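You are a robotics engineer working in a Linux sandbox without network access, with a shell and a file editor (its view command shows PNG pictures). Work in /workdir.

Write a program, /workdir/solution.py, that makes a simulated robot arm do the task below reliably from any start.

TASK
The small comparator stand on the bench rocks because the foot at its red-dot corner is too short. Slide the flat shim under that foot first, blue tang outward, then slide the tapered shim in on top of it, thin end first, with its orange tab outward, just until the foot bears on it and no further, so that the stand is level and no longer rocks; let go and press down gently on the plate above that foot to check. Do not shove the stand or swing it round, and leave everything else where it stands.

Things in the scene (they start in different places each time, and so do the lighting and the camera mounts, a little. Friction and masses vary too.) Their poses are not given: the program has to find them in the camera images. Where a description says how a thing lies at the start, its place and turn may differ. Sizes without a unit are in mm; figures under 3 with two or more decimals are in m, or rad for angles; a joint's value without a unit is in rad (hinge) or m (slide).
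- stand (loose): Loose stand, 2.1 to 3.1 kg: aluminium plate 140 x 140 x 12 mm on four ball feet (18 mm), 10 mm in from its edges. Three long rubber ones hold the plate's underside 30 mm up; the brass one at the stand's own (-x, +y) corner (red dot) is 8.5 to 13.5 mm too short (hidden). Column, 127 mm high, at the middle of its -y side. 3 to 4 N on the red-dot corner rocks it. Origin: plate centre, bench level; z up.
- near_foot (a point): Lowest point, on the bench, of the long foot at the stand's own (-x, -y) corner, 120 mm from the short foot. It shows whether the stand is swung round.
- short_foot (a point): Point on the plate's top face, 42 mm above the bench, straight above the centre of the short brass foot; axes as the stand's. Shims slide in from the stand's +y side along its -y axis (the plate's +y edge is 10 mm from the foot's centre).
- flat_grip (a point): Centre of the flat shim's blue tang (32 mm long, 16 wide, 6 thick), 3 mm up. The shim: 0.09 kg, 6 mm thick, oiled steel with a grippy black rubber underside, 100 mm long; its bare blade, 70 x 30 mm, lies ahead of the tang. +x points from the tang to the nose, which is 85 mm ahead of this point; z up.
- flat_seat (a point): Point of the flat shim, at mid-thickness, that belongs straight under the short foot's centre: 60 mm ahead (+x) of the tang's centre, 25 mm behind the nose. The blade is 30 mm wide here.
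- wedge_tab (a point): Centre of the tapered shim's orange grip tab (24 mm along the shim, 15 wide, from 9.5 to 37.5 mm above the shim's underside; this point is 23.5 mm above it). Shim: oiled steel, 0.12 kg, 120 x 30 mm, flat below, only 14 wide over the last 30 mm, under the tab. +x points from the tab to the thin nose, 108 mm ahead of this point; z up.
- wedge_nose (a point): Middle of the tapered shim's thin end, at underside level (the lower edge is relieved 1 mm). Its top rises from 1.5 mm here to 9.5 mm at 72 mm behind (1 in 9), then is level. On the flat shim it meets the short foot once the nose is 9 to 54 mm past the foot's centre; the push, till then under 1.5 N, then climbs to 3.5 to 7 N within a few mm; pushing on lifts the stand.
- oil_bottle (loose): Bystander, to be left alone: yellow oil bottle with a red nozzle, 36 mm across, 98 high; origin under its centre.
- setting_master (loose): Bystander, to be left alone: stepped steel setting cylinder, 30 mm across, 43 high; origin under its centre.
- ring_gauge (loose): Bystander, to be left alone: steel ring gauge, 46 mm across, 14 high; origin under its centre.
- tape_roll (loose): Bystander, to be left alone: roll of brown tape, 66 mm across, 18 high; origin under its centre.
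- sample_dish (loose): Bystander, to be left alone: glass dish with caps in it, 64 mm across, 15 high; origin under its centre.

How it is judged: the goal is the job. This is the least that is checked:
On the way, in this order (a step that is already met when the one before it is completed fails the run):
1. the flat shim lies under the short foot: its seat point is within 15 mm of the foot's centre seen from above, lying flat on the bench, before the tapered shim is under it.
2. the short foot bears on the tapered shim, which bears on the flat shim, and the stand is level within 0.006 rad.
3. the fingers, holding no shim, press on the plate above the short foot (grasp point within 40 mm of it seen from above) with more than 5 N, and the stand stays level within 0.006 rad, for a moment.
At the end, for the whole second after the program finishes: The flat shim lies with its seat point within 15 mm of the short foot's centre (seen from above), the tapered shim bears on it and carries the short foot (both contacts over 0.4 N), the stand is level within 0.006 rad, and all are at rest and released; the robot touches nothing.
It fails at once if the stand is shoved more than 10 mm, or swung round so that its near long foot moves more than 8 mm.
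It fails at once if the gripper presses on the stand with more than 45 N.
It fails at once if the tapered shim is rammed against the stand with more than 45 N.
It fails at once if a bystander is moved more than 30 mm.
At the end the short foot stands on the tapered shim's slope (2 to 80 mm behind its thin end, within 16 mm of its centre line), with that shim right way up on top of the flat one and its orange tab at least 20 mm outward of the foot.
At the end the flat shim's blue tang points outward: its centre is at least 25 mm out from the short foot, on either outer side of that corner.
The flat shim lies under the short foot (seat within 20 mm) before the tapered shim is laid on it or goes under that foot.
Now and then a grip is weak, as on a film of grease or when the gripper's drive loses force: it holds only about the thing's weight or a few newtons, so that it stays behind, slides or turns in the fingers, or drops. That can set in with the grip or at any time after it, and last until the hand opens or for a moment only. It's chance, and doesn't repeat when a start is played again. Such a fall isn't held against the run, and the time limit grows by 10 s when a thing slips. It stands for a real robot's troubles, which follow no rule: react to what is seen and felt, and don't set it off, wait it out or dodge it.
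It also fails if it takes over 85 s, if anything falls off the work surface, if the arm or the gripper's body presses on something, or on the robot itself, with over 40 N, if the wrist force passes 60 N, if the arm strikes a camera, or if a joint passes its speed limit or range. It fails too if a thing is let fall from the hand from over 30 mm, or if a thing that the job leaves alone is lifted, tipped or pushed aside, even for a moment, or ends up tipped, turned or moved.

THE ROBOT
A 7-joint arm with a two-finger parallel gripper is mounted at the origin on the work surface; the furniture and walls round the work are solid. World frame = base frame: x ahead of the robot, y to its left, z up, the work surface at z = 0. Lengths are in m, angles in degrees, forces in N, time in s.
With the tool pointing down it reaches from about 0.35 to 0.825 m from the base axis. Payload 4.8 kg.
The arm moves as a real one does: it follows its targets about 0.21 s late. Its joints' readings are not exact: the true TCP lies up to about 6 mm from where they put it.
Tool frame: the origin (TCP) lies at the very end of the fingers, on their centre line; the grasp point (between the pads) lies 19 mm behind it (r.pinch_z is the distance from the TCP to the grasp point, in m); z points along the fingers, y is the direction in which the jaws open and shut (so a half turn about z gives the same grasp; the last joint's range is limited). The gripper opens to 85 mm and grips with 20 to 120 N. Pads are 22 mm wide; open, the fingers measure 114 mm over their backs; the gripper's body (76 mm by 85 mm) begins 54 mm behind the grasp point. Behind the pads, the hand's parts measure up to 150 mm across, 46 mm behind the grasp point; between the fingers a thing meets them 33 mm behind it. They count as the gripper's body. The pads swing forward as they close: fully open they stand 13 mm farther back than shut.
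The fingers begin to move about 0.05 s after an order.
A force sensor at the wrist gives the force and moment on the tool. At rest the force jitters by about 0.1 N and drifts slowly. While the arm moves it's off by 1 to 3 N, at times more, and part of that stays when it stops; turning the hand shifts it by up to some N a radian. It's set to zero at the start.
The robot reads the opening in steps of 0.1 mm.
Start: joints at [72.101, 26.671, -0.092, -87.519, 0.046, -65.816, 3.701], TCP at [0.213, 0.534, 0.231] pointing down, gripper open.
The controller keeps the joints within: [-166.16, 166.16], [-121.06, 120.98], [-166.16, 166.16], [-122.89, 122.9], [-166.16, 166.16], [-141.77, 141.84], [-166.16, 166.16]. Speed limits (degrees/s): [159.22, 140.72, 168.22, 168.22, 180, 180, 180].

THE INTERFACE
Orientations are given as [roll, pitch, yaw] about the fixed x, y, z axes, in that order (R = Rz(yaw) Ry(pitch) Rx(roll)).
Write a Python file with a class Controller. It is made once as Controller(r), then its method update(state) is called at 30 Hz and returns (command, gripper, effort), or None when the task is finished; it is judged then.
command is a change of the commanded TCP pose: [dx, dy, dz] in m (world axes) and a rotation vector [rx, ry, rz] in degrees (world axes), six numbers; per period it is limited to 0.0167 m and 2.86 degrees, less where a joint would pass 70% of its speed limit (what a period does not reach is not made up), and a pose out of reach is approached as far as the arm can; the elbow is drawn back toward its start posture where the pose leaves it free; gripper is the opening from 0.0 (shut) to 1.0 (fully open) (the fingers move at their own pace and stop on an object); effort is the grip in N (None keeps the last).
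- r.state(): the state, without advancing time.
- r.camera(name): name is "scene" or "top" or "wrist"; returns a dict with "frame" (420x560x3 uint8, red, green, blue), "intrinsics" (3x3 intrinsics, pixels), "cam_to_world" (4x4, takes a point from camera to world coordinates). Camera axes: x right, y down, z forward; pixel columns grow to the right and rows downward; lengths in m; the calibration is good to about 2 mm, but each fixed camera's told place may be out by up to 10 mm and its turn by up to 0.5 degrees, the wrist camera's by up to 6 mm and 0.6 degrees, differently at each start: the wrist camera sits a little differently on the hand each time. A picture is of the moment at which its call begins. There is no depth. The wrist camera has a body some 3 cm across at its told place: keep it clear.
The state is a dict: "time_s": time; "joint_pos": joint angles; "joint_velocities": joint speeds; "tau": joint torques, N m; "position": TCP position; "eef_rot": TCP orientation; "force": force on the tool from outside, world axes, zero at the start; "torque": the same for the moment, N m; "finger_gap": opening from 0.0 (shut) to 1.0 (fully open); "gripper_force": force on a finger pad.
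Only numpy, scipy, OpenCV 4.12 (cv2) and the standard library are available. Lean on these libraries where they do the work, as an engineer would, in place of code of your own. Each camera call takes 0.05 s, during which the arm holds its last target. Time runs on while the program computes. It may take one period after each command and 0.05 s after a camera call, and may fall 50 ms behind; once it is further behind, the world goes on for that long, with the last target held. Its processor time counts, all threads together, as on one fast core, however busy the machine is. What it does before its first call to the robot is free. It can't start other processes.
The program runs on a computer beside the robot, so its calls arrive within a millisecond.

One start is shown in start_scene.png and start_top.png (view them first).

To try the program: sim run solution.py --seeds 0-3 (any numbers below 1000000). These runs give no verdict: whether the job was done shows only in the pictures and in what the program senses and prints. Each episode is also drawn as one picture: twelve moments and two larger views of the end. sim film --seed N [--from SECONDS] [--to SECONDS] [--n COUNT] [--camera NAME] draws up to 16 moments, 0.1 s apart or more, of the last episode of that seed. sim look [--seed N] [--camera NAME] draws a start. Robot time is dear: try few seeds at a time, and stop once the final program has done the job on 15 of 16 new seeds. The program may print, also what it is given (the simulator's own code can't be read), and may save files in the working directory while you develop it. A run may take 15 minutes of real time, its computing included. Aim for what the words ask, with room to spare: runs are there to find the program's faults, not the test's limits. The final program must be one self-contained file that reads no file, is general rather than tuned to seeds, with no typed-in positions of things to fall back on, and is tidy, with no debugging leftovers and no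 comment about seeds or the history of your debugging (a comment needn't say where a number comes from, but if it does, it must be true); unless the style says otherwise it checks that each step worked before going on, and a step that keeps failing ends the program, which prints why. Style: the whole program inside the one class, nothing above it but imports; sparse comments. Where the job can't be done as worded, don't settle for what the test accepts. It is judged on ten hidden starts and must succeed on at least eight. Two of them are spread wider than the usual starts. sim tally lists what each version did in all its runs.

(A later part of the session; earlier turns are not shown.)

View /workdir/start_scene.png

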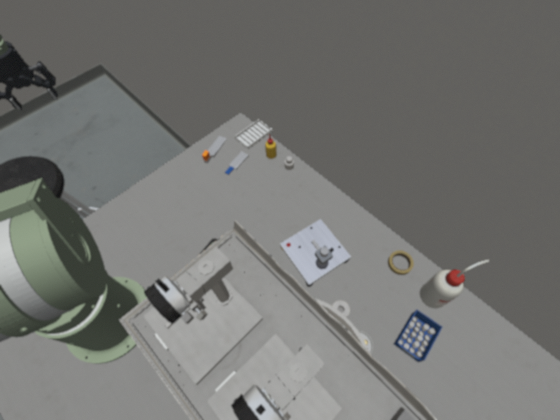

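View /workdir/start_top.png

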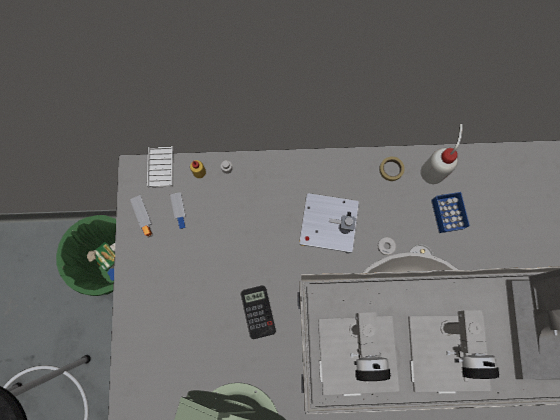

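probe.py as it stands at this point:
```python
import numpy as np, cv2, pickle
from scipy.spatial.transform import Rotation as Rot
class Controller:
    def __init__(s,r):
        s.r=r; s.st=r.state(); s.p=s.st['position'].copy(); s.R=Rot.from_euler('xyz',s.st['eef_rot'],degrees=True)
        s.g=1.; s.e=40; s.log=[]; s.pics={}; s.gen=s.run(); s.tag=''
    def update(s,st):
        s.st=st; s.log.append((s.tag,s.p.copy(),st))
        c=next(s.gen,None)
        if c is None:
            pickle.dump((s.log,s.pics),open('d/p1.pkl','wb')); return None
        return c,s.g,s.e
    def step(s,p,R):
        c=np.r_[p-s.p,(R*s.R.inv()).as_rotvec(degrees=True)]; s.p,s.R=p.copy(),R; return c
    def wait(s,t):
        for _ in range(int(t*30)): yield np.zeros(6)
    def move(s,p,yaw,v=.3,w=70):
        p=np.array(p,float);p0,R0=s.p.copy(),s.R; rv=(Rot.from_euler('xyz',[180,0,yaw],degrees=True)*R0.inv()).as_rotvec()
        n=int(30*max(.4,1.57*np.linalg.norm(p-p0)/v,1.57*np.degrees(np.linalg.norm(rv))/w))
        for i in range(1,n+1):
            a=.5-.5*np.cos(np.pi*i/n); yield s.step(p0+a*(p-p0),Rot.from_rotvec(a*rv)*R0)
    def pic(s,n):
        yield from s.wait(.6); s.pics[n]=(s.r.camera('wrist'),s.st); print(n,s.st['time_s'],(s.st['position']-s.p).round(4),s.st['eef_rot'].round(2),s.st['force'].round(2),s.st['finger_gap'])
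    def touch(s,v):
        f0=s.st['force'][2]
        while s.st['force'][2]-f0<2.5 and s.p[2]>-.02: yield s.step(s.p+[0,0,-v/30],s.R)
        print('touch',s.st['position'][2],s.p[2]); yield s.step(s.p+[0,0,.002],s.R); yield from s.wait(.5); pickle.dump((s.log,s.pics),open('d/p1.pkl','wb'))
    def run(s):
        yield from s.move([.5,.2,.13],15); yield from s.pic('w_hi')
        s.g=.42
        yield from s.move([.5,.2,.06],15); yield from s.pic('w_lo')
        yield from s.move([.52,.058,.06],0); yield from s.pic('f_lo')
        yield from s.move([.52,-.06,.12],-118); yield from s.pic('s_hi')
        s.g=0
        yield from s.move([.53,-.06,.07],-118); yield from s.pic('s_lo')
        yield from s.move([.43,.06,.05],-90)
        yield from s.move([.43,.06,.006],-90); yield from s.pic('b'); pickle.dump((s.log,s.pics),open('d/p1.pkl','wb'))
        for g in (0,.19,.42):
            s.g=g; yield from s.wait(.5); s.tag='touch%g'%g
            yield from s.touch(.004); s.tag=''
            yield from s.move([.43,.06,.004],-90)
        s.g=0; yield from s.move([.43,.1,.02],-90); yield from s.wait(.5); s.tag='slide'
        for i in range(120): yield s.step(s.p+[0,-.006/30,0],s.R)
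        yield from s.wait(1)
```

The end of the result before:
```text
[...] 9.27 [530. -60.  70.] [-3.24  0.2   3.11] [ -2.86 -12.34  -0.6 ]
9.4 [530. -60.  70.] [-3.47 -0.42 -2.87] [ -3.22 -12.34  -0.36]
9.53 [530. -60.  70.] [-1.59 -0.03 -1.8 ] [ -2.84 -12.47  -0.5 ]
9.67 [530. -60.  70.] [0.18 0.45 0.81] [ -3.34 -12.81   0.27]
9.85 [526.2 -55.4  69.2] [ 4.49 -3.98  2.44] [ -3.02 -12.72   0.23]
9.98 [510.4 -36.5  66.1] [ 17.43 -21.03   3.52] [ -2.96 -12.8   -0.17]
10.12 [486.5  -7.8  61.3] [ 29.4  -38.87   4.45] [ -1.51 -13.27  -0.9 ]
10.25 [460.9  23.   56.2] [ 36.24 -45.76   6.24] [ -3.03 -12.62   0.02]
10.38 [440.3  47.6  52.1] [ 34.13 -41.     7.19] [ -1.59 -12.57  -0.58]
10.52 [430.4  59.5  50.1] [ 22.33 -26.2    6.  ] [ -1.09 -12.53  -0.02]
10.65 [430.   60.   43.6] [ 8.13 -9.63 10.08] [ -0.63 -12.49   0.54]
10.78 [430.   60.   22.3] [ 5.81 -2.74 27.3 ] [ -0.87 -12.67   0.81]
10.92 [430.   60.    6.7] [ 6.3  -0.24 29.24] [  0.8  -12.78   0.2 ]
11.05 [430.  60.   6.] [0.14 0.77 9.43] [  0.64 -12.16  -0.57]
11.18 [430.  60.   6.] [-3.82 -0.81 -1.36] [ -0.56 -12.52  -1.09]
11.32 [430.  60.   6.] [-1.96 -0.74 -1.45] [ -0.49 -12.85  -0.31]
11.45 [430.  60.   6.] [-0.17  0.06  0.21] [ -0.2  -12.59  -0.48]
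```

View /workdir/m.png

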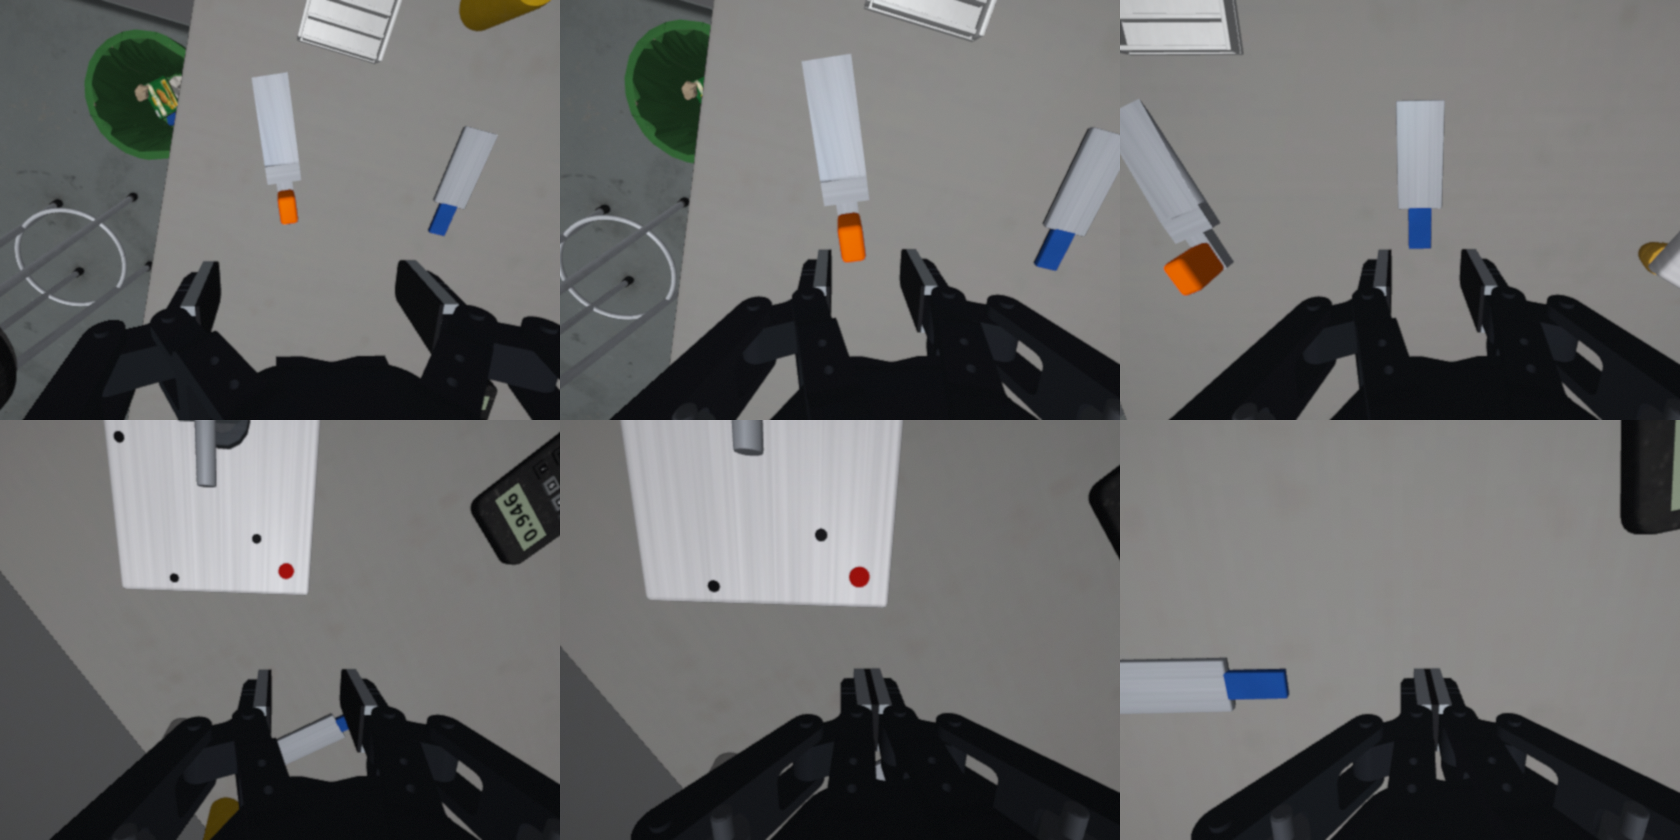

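```bash
cd /workdir; cp d/p1.pkl d/p1a.pkl; python3 - <<'E'
s=open('probe.py').read()
s=s[:s.index("    def touch")]
s=s.replace("a=.5-.5*np.cos(np.pi*i/n)","u=i/n; a=u**3*(10-15*u+6*u*u)").replace("1.57","1.875")
s+='''
    def save(s): pickle.dump((s.log,s.pics),open('d/p1.pkl','wb'))
    def touch(s,v,z0):
        vel=0; f=[]
        while True:
            vel=min(vel+.006,.08,v+2.5*max(0,s.p[2]-z0)); yield s.step(s.p+[0,0,-vel/30],s.R)
            f.append(s.st['force'][2])
            if len(f)>8 and f[-1]-np.median(f[-8:-2])>2.5: break
        z=s.st['position'][2]; print('touch',s.st['finger_gap'],z,s.p[2]); yield s.step(np.r_[s.p[:2],z+.005],s.R); yield from s.wait(1.2); s.save()
    def run(s):
        yield from s.move([.53,-.14,.17],-28,.45); yield from s.pic('a')
        yield from s.move([.53,-.08,.1],-118,.3,90); yield from s.pic('b')
        s.g=0
        yield from s.move([.43,.06,.04],-90); s.tag='t'
        for g in (0,.19,.42):
            s.g=g; yield from s.wait(.4)
            yield from s.touch(.003,.006)
        s.tag='s'
        yield from s.move([.43,.1,.02],-90); yield from s.wait(1)
        for i in range(40): yield s.step(s.p+[0,-.025/30,0],s.R)
        yield from s.wait(1)
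        for i in range(100): yield s.step(s.p+[0,-.005/30,0],s.R)
        yield s.step(s.p+[0,.004,0],s.R)
        yield from s.wait(1)
'''
open('probe.py','w').write(s)
E
sim run probe.py --seeds 0; python3 -c "
import pickle,numpy as np,cv2
np.set_printoptions(suppress=True,linewidth=200)
log,p=pickle.load(open('d/p1.pkl','rb'))
L=[l for l in log if l[0]]
for l in L[::3]: print(l[0],round(l[2]['time_s'],2),(l[1]*1e3).round(1),(l[2]['position']*1e3).round(2),l[2]['force'].round(1))
"
```

```text
seed 0: ran (28.97 s)
  peaks (forces smoothed over 0.04 s; joint_speed as a share of its limit): {'wrist_N': 18.58, 'joint_speed': 0.45}
  printed:
    a 3.7 [0.0022 0.0006 0.0024] [-1.7996e+02 -1.5000e-01 -2.7940e+01] [ 4.84 -8.15 -0.16] 1.0002576112412178
    b 6.2167 [0.0005 0.0004 0.0014] [-1.7994e+02 -3.0000e-02 -1.1714e+02] [ -2.99 -12.36  -0.17] 1.0002576112412178
    touch 0.0 0.0025582606770530834 0.0012513721885751895
    touch 0.1906791569086651 0.002875449055625784 0.001369089466007061
    touch 0.42014051522248236 0.0016606978590100047 0.0001041587230810768
seed 0 drawn, picture: /workdir/pics/film_4_0.png
1 run
t 7.43 [430.  60.  40.] [435.03  52.26  44.28] [ -0.6 -12.   -0.4]
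t 7.53 [430.  60.  40.] [432.62  56.56  42.48] [  0.1 -12.   -0.1]
t 7.63 [430.  60.  40.] [431.98  58.27  41.81] [  0.1 -12.3  -0.1]
t 7.73 [430.  60.  40.] [431.5   59.    41.44] [  0.2 -12.1  -0.1]
t 7.83 [430.   60.   39.8] [431.03  59.47  41.19] [  0.2 -12.3  -0. ]
t 7.93 [430.  60.  38.] [430.86  59.86  41.05] [  0.4 -12.2  -0.1]
t 8.03 [430.   60.   34.4] [431.31  60.25  40.86] [  0.2 -12.6  -0.1]
t 8.13 [430.  60.  29.] [432.16  60.92  39.89] [  0.2 -12.5   0.1]
t 8.23 [430.   60.   23.4] [432.31  61.61  36.41] [  0.  -12.6   0.7]
t 8.33 [430.   60.   19.2] [431.37  61.85  30.52] [  0.3 -13.3   0.6]
t 8.43 [430.   60.   15.9] [429.82  61.58  24.  ] [ -0.4 -12.7  -0. ]
t 8.53 [430.   60.   13.3] [429.05  60.63  18.93] [  0.1 -12.2  -0.4]
t 8.63 [430.   60.   11.4] [429.22  60.14  15.79] [  0.  -12.9  -0.5]
t 8.73 [430.   60.    9.9] [429.88  60.19  14.01] [  0.3 -12.5   0.1]
t 8.83 [430.   60.    8.7] [430.45  60.39  12.71] [ -0.  -12.4  -0.1]
t 8.93 [430.   60.    7.8] [430.62  60.49  11.38] [ -0.3 -12.5   0.1]
t 9.03 [430.   60.    7.1] [430.48  60.47   9.98] [ -0.1 -12.9   0.3]
t 9.13 [430.   60.    6.6] [430.27  60.41   8.76] [ -0.1 -12.7   0. ]
t 9.23 [430.   60.    6.2] [430.15  60.37   7.87] [ -0.2 -12.6  -0. ]
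t 9.33 [430.   60.    5.9] [430.16  60.38   7.32] [  0.  -12.5   0.1]
t 9.43 [430.   60.    5.6] [430.23  60.4    6.97] [  0.  -12.6   0.2]
t 9.53 [430.   60.    5.3] [430.29  60.43   6.68] [  0.2 -12.7  -0.1]
t 9.63 [430.  60.   5.] [430.3   60.43   6.37] [  0.1 -12.6   0. ]
t 9.73 [430.   60.    4.7] [430.26  60.42   6.01] [ -0.  -12.7   0. ]
t 9.83 [430.   60.    4.4] [430.22  60.41   5.65] [  0.  -12.8   0.2]
t 9.93 [430.   60.    4.1] [430.19  60.4    5.31] [ -0.2 -12.7   0.2]
t 10.03 [430.   60.    3.8] [430.19  60.4    5.01] [ -0.  -12.7   0.1]
t 10.13 [430.   60.    3.5] [430.19  60.4    4.72] [  0.1 -12.7   0.1]
t 10.23 [430.   60.    3.2] [430.2   60.4    4.43] [ -0.1 -12.7   0.2]
t 10.33 [430.   60.    2.9] [430.2   60.4    4.13] [  0.1 -12.7   0.1]
t 10.43 [430.   60.    2.6] [430.2   60.4    3.82] [  0.1 -12.8   0.1]
t 10.53 [430.   60.    2.3] [430.19  60.4    3.52] [  0.1 -12.6   0.2]
t 10.63 [430.  60.   2.] [430.19  60.4    3.21] [  0.1 -12.7   0.3]
t 10.73 [430.   60.    1.7] [430.19  60.4    2.91] [  0.1 -12.7   0.1]
t 10.83 [430.   60.    1.4] [430.2   60.4    2.62] [ -0.  -12.6   2.7]
t 10.93 [430.   60.    7.6] [430.22  60.38   2.52] [ -1.1 -10.5  18.8]
t 11.03 [430.   60.    7.6] [430.22  60.38   2.53] [ -1.2 -10.5  18.8]
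t 11.13 [430.   60.    7.6] [430.11  60.45   2.79] [  0.  -12.8   0.2]
t 11.23 [430.   60.    7.6] [428.9   60.62   3.58] [ -0.2 -12.3  -0.1]
t 11.33 [430.   60.    7.6] [428.91  60.8    5.02] [ -0.4 -12.6  -0.3]
t 11.43 [430.   60.    7.6] [429.42  60.12   6.66] [ -0.  -12.5  -0.4]
t 11.53 [430.   60.    7.6] [429.71  59.84   7.68] [ -0.2 -12.6  -0.1]
t 11.63 [430.   60.    7.6] [429.56  60.29   7.92] [ -0.2 -12.5   0.1]
t 11.73 [430.   60.    7.6] [429.36  60.66   7.94] [  0.2 -12.5  -0.2]
t 11.83 [430.   60.    7.6] [429.26  60.76   7.97] [  0.  -12.5  -0.3]
t 11.93 [430.   60.    7.6] [429.32  60.43   8.04] [  0.4 -12.6  -0.1]
t 12.03 [430.   60.    7.6] [429.3   60.35   8.06] [  0.3 -12.5  -0.2]
t 12.13 [430.   60.    7.6] [429.28  60.34   8.06] [  0.2 -12.5  -0.3]
t 12.23 [430.   60.    7.6] [429.27  60.33   8.07] [  0.3 -12.3  -0.2]
t 12.33 [430.   60.    7.6] [429.26  60.32   8.07] [  0.4 -12.3  -0.1]
t 12.43 [430.   60.    7.6] [429.26  60.3    8.07] [  0.1 -12.2  -0.2]
t 12.53 [430.   60.    7.4] [429.34  60.06   8.11] [  0.4 -12.3  -0.1]
t 12.63 [430.   60.    6.8] [429.34  60.06   8.11] [  0.3 -12.3   0. ]
t 12.73 [430.   60.    6.3] [429.34  60.06   8.11] [  0.3 -12.3  -0.2]
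t 12.83 [430.  60.   6.] [429.34  60.06   8.11] [  0.4 -12.4  -0.1]
t 12.93 [430.   60.    5.7] [429.34  60.06   8.12] [  0.3 -12.3  -0.2]
t 13.03 [430.   60.    5.4] [429.34  60.06   8.11] [  0.4 -12.4  -0.1]
t 13.13 [430.   60.    5.1] [429.33  60.06   8.1 ] [  0.4 -12.3   0.1]
t 13.23 [430.   60.    4.8] [429.94  59.96   7.66] [  0.4 -12.4  -0.1]
t 13.33 [430.   60.    4.5] [429.8   59.72   6.75] [ -0.1 -12.6  -0.1]
t 13.43 [430.   60.    4.2] [429.57  59.47   5.83] [ -0.4 -12.3   0.1]
t 13.53 [430.   60.    3.9] [429.51  59.44   5.22] [ -0.2 -12.2  -0.1]
t 13.63 [430.   60.    3.6] [429.61  60.14   4.81] [ -0.1 -12.6  -0.1]
t 13.73 [430.   60.    3.3] [430.12  60.71   4.68] [  0.  -12.5  -0. ]
t 13.83 [430.  60.   3.] [430.95  60.91   4.62] [ -0.1 -12.6  -0. ]
t 13.93 [430.   60.    2.7] [431.    60.75   4.29] [ -0.1 -12.4   0.1]
t 14.03 [430.   60.    2.4] [431.04  60.55   3.92] [ -0.2 -12.2   0.2]
t 14.13 [430.   60.    2.1] [431.04  60.53   3.54] [ -0.1 -12.3   0. ]
t 14.23 [430.   60.    1.8] [431.07  60.55   3.22] [ -0.2 -12.4   0.2]
t 14.33 [430.   60.    1.5] [431.13  60.59   2.95] [ -0.3 -12.5   0.7]
t 14.43 [430.   60.    7.9] [431.17  60.57   2.82] [ -1.  -11.7  11.3]
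t 14.53 [430.   60.    7.9] [431.18  60.57   2.82] [ -0.8 -11.5  11.6]
t 14.63 [430.   60.    7.9] [430.85  60.65   3.15] [ -0.  -12.7  -0.2]
t 14.73 [430.   60.    7.9] [429.74  60.89   4.16] [ -0.2 -12.5  -0.2]
t 14.83 [430.   60.    7.9] [429.94  60.9    5.83] [ -0.2 -12.4  -0.3]
t 14.93 [430.   60.    7.9] [430.48  60.16   7.48] [  0.1 -12.7  -0.2]
t 15.03 [430.   60.    7.9] [430.65  60.17   8.34] [  0.  -12.6  -0.1]
t 15.13 [430.   60.    7.9] [430.44  60.66   8.47] [ -0.3 -12.4  -0.1]
t 15.23 [430.   60.    7.9] [430.26  60.95   8.49] [ -0.  -12.7  -0.1]
t 15.33 [430.   60.    7.9] [430.17  60.99   8.52] [ -0.2 -12.4  -0.1]
t 15.43 [430.   60.    7.9] [430.24  60.62   8.6 ] [ -0.1 -12.7  -0.1]
t 15.53 [430.   60.    7.9] [430.21  60.58   8.61] [ -0.2 -12.7  -0.1]
t 15.63 [430.   60.    7.9] [430.19  60.56   8.61] [ -0.  -12.6  -0.2]
t 15.73 [430.   60.    7.9] [430.18  60.55   8.62] [ -0.1 -12.6  -0. ]
t 15.83 [430.   60.    7.9] [430.18  60.54   8.62] [ -0.1 -12.6  -0.1]
t 15.93 [430.   60.    7.9] [430.19  60.49   8.63] [  0.  -12.5  -0.1]
t 16.03 [430.   60.    7.7] [430.26  60.29   8.66] [ -0.  -12.6  -0.1]
t 16.13 [430.  60.   7.] [430.26  60.29   8.66] [ -0.1 -12.6  -0.1]
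t 16.23 [430.   60.    6.5] [430.26  60.29   8.66] [ -0.  -12.5  -0.1]
t 16.33 [430.   60.    6.1] [430.26  60.29   8.66] [ -0.1 -12.6  -0.1]
t 16.43 [430.   60.    5.8] [430.26  60.29   8.66] [ -0.1 -12.7  -0. ]
t 16.53 [430.   60.    5.5] [430.26  60.29   8.66] [ -0.2 -12.6  -0. ]
t 16.63 [430.   60.    5.2] [430.41  60.27   8.57] [ -0.2 -12.5  -0. ]
t 16.73 [430.   60.    4.9] [430.86  60.11   7.91] [ -0.1 -12.2   0. ]
t 16.83 [430.   60.    4.6] [430.64  59.85   6.92] [  0.  -12.4  -0.2]
t 16.93 [430.   60.    4.3] [430.45  59.62   6.06] [  0.3 -12.8  -0.1]
t 17.03 [430.  60.   4.] [430.44  59.91   5.51] [  0.  -12.7   0.2]
t 17.13 [430.   60.    3.7] [430.59  60.62   5.18] [  0.1 -12.5   0.3]
t 17.23 [430.   60.    3.4] [430.81  60.89   5.01] [  0.  -12.7   0.2]
t 17.33 [430.   60.    3.1] [430.9   60.86   4.74] [  0.  -12.6  -0.1]
t 17.43 [430.   60.    2.8] [430.97  60.61   4.4 ] [  0.  -12.8  -0.2]
t 17.53 [430.   60.    2.5] [430.97  60.51   4.01] [ -0.  -12.9  -0.5]
t 17.63 [430.   60.    2.2] [430.98  60.51   3.65] [ -0.1 -12.7  -0.5]
t 17.73 [430.   60.    1.9] [431.02  60.55   3.35] [ -0.2 -12.7  -0.4]
t 17.83 [430.   60.    1.6] [431.09  60.59   3.08] [ -0.3 -12.5  -0.3]
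t 17.93 [430.   60.    1.3] [431.15  60.62   2.81] [ -0.1 -12.5  -0.1]
t 18.03 [430.  60.   1.] [431.21  60.65   2.53] [ -0.  -12.6  -0. ]
t 18.13 [430.   60.    0.7] [431.25  60.66   2.23] [ -0.1 -12.5  -0. ]
t 18.23 [430.   60.    0.4] [431.29  60.67   1.93] [ -0.1 -12.8  -0.1]
t 18.33 [430.   60.    0.1] [431.35  60.67   1.66] [ -0.6 -12.4   7.6]
t 18.43 [430.   60.    6.7] [431.37  60.66   1.6 ] [ -1.2 -11.3  13.3]
t 18.53 [430.   60.    6.7] [431.38  60.67   1.66] [ -1.9 -12.1   7.9]
t 18.63 [430.   60.    6.7] [430.54  60.79   2.2 ] [ -0.1 -12.5  -0.6]
t 18.73 [430.   60.    6.7] [429.88  61.1    3.47] [ -0.2 -12.2  -0.2]
t 18.83 [430.   60.    6.7] [430.3   60.7    5.26] [ -0.2 -12.   -0.2]
t 18.93 [430.   60.    6.7] [430.77  60.09   6.69] [  0.4 -12.7  -0.2]
t 19.03 [430.   60.    6.7] [430.78  60.41   7.26] [  0.2 -12.8  -0.1]
t 19.13 [430.   60.    6.7] [430.54  60.86   7.3 ] [  0.3 -12.7  -0.1]
t 19.23 [430.   60.    6.7] [430.4   61.05   7.33] [  0.2 -12.4  -0. ]
t 19.33 [430.   60.    6.7] [430.41  60.8    7.39] [ -0.1 -12.6  -0.5]
t 19.43 [430.   60.    6.7] [430.42  60.65   7.43] [  0.  -12.5  -0.2]
t 19.53 [430.   60.    6.7] [430.39  60.63   7.43] [  0.  -12.6  -0.3]
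s 19.63 [430.   61.4   7.1] [430.37  60.62   7.44] [  0.2 -12.5  -0.3]
s 19.73 [430.   73.9  11.3] [429.85  61.14   7.49] [  0.2 -12.9  -0. ]
s 19.83 [430.   91.6  17.2] [427.02  65.12   8.18] [ -0.  -13.5  -0.7]
s 19.93 [430.   99.8  19.9] [423.17  75.56  10.81] [ -0.9 -13.   -0.4]
s 20.03 [430. 100.  20.] [425.68  89.12  15.73] [ -0.2 -12.1  -0.1]
s 20.13 [430. 100.  20.] [429.56  97.84  19.7 ] [  0.5 -12.1   0.3]
s 20.23 [430. 100.  20.] [430.37 100.06  20.98] [  0.1 -12.5  -0.1]
s 20.33 [430. 100.  20.] [430.03  99.79  21.11] [  0.  -12.6  -0.1]
s 20.43 [430. 100.  20.] [430.17  99.75  21.22] [  0.1 -12.8  -0.1]
s 20.53 [430. 100.  20.] [430.53  99.9   21.35] [  0.3 -12.7  -0.2]
s 20.63 [430. 100.  20.] [430.72  99.97  21.41] [  0.3 -12.8  -0.3]
s 20.73 [430. 100.  20.] [430.73 100.13  21.43] [  0.2 -12.5  -0.2]
s 20.83 [430. 100.  20.] [430.68 100.48  21.44] [  0.1 -12.7   0.2]
s 20.93 [430. 100.  20.] [430.68 100.67  21.45] [  0.1 -12.7  -0.2]
s 21.03 [430.   98.3  20. ] [430.69 100.71  21.45] [  0.1 -12.6  -0.1]
s 21.13 [430.   95.8  20. ] [430.68 100.7   21.45] [  0.1 -12.6  -0.2]
s 21.23 [430.   93.3  20. ] [430.72 100.59  21.45] [  0.4 -12.4  -0.1]
s 21.33 [430.   90.8  20. ] [431.13  98.81  21.45] [  0.2 -12.2   0.1]
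s 21.43 [430.   88.3  20. ] [431.82  95.72  21.45] [  0.1 -12.1  -0.1]
s 21.53 [430.   85.8  20. ] [432.52  92.51  21.45] [ -0.3 -12.1  -0.1]
s 21.63 [430.   83.3  20. ] [432.53  89.18  21.31] [  0.4 -12.4  -0.3]
s 21.73 [430.   80.8  20. ] [431.06  85.73  20.55] [  0.2 -12.1  -0.1]
s 21.83 [430.   78.3  20. ] [429.77  82.59  19.9 ] [  0.3 -12.1   0.1]
s 21.93 [430.   75.8  20. ] [429.41  79.82  19.54] [  0.1 -12.4   0.6]
s 22.03 [430.   73.3  20. ] [429.28  77.15  19.3 ] [ -0.2 -12.2   0.2]
s 22.13 [430.   70.8  20. ] [429.38  74.59  19.54] [ -0.  -12.5  -0.2]
s 22.23 [430.   68.3  20. ] [429.76  72.43  20.16] [ -0.3 -12.4   0.1]
s 22.33 [430.   66.7  20. ] [430.15  70.77  20.66] [  0.3 -12.1   0. ]
s 22.43 [430.   66.7  20. ] [430.31  68.92  20.9 ] [  0.2 -12.1   0. ]
s 22.53 [430.   66.7  20. ] [430.33  67.53  20.91] [  0.1 -12.4  -0.1]
s 22.63 [430.   66.7  20. ] [430.34  67.15  20.86] [  0.1 -12.4  -0.1]
s 22.73 [430.   66.7  20. ] [430.33  67.16  20.83] [  0.  -12.2  -0.2]
s 22.83 [430.   66.7  20. ] [430.31  67.16  20.82] [  0.2 -12.3   0. ]
s 22.93 [430.   66.7  20. ] [430.3   67.11  20.81] [  0.1 -12.2  -0.2]
s 23.03 [430.   66.7  20. ] [430.3   67.06  20.8 ] [  0.1 -12.4  -0.1]
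s 23.13 [430.   66.7  20. ] [430.3   67.03  20.8 ] [  0.2 -12.5  -0.1]
s 23.23 [430.   66.7  20. ] [430.31  67.    20.8 ] [  0.1 -12.5  -0. ]
s 23.33 [430.   66.5  20. ] [430.31  66.99  20.8 ] [  0.1 -12.3  -0.1]
s 23.43 [430.  66.  20.] [430.31  66.94  20.79] [  0.1 -12.3  -0.1]
s 23.53 [430.   65.5  20. ] [430.29  66.68  20.77] [  0.1 -12.2  -0.1]
s 23.63 [430.  65.  20.] [430.25  66.24  20.73] [  0.2 -12.6  -0.1]
s 23.73 [430.   64.5  20. ] [430.21  65.74  20.68] [ -0.  -12.7  -0. ]
s 23.83 [430.  64.  20.] [430.18  65.24  20.64] [  0.2 -12.6  -0.1]
s 23.93 [430.   63.5  20. ] [430.15  64.75  20.59] [  0.2 -12.5  -0.3]
s 24.03 [430.  63.  20.] [430.11  64.26  20.54] [  0.  -12.6  -0.4]
s 24.13 [430.   62.5  20. ] [430.08  63.76  20.5 ] [  0.2 -12.5  -0.4]
s 24.23 [430.  62.  20.] [430.04  63.26  20.45] [  0.3 -12.5  -0.2]
s 24.33 [430.   61.5  20. ] [430.01  62.76  20.41] [  0.2 -12.8  -0.1]
s 24.43 [430.  61.  20.] [429.97  62.26  20.36] [  0.3 -12.8   0. ]
s 24.53 [430.   60.5  20. ] [429.94  61.76  20.32] [ -0.  -12.7  -0.1]
s 24.63 [430.  60.  20.] [430.08  61.32  20.52] [  0.  -12.3  -0.1]
s 24.73 [430.   59.5  20. ] [430.27  60.9   20.78] [ -0.4 -12.4   0.1]
s 24.83 [430.  59.  20.] [430.34  60.44  20.87] [ -0.2 -12.2  -0. ]
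s 24.93 [430.   58.5  20. ] [430.3   59.94  20.83] [ -0.2 -12.2  -0.1]
s 25.03 [430.  58.  20.] [430.27  59.43  20.79] [  0.  -12.3  -0.2]
s 25.13 [430.   57.5  20. ] [430.23  58.93  20.74] [ -0.  -12.4  -0.2]
s 25.23 [430.  57.  20.] [430.2   58.43  20.7 ] [  0.  -12.6  -0.2]
s 25.33 [430.   56.5  20. ] [430.17  57.93  20.66] [ -0.2 -12.3  -0.2]
s 25.43 [430.  56.  20.] [430.13  57.42  20.61] [  0.  -12.3  -0.1]
s 25.53 [430.   55.5  20. ] [430.1   56.92  20.57] [ -0.1 -12.4   0.1]
s 25.63 [430.  55.  20.] [430.07  56.42  20.53] [ -0.  -12.5   0. ]
s 25.73 [430.   54.5  20. ] [430.04  55.92  20.48] [ -0.1 -12.4   0.4]
s 25.83 [430.  54.  20.] [430.01  55.42  20.44] [  0.1 -12.5   0.3]
s 25.93 [430.   53.5  20. ] [430.06  54.95  20.52] [  0.1 -12.6   0.3]
s 26.03 [430.  53.  20.] [430.23  54.52  20.76] [  0.1 -12.5   0.5]
s 26.13 [430.   52.5  20. ] [430.32  54.06  20.88] [  0.  -12.5   0.2]
s 26.23 [430.  52.  20.] [430.3   53.57  20.85] [ -0.  -12.6   0.1]
s 26.33 [430.   51.5  20. ] [430.26  53.07  20.81] [  0.  -12.6   0. ]
s 26.43 [430.  51.  20.] [430.23  52.56  20.77] [ -0.1 -12.7   0.1]
s 26.53 [430.   50.5  20. ] [430.2   52.06  20.73] [ -0.1 -12.5  -0. ]
s 26.63 [430.  50.  20.] [430.17  51.56  20.69] [ -0.2 -12.5  -0.2]
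s 26.73 [430.  54.  20.] [430.15  51.32  20.67] [ -0.2 -12.6  -0.1]
s 26.83 [430.  54.  20.] [430.15  51.32  20.67] [ -0.3 -12.6  -0.1]
s 26.93 [430.  54.  20.] [430.18  51.41  20.71] [ -0.1 -12.7  -0.2]
s 27.03 [430.  54.  20.] [430.07  52.37  20.71] [ -0.1 -12.7   0.1]
s 27.13 [430.  54.  20.] [429.96  53.31  20.71] [  0.1 -12.6  -0.2]
s 27.23 [430.  54.  20.] [429.88  53.89  20.72] [  0.1 -12.3  -0.3]
s 27.33 [430.  54.  20.] [429.85  54.17  20.72] [  0.2 -12.4  -0.3]
s 27.43 [430.  54.  20.] [429.83  54.28  20.71] [  0.3 -12.4  -0.1]
s 27.53 [430.  54.  20.] [429.83  54.33  20.71] [  0.2 -12.4  -0.1]
s 27.63 [430.  54.  20.] [429.83  54.34  20.72] [  0.2 -12.4  -0.2]
```

```bash
cd /workdir; cat > marks.py <<'E'
import pickle,numpy as np,cv2
np.set_printoptions(suppress=True,precision=2)
P=pickle.load(open('d/p1a.pkl','rb'))[1]; P.update(pickle.load(open('d/p1.pkl','rb'))[1])
O=[]
for n in ('a','b','s_hi'):
    c=P[n][0];K=c['intrinsics'];T=c['cam_to_world'];W=np.linalg.inv(T)
    s=.0004;G=np.array([[s,0,.40],[0,s,-.33],[0,0,.042],[0,0,1]])
    H=K@W[:3]@G
    o=cv2.warpPerspective(c['frame'],H,(700,700),flags=cv2.WARP_INVERSE_MAP|cv2.INTER_CUBIC);O.append(o[:,:,::-1])
    g=o.max(2); b=o[:,:,2]
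    m=(b>155).astype(np.uint8); cs,_=cv2.findContours(m,cv2.RETR_EXTERNAL,cv2.CHAIN_APPROX_NONE); k=max(cs,key=cv2.contourArea)
    r=cv2.minAreaRect(k); print(n,np.array(r[1])*s*1e3,r[2]); B=cv2.boxPoints(r)
    f=np.zeros_like(m);cv2.drawContours(f,[k],-1,1,-1)
    N,l,st,ce=cv2.connectedComponentsWithStats((f&(b<100)).astype(np.uint8))
    pts=[(ce[i],st[i,4]) for i in range(1,N) if 80<st[i,4]<900]
    red=max(pts,key=lambda p:int(o[int(p[0][1]),int(p[0][0]),0]))[0]
    cor=B[np.argmin(np.linalg.norm(B-red,axis=1))]; a=np.radians(r[2]-90); R=np.array([[np.cos(a),-np.sin(a)],[np.sin(a),np.cos(a)]])
    for p,ar in pts: print((p-cor)@R*s*1e3+[-70,70],2*np.sqrt(ar/np.pi)*s*1e3)
cv2.imwrite('m.png',np.hstack(O))
E
python3 marks.py
```

View /workdir/m.png

```text
a [139.77 139.82] 59.58891296386719
[ 61.01 -31.17] 6.270377751094572
[29.98 60.49] 5.936604298609543
[-30.86  29.67] 6.089066886041567
[-53.4   51.97] 11.310840351405776
b [124.19 140.85] 60.13308334350586
[ 61.84 -31.91] 7.021384135065216
[31.34 61.07] 6.724988373892774
[-30.69  30.37] 6.5094863122051505
[-53.04  52.88] 11.69166359089959
s_hi [116.08 141.66] 60.0271110534668
[ 62.39 -32.15] 6.709824908433555
[31.72 60.61] 6.462372402400943
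[-30.16  29.9 ] 6.18862226231604
[-52.56  52.46] 11.355778312858053
```

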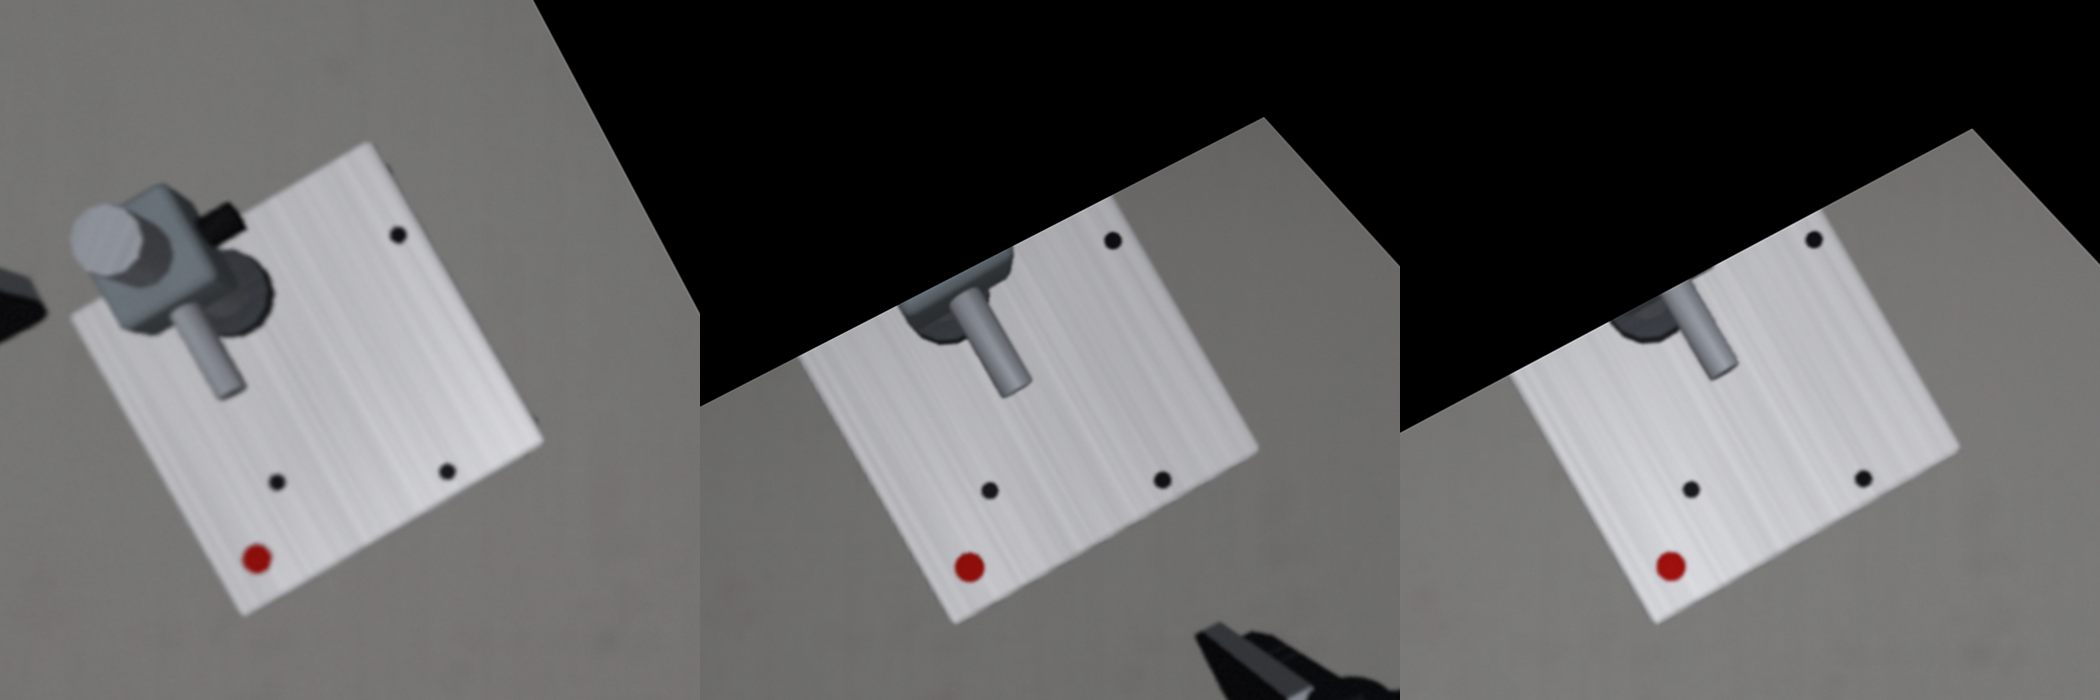

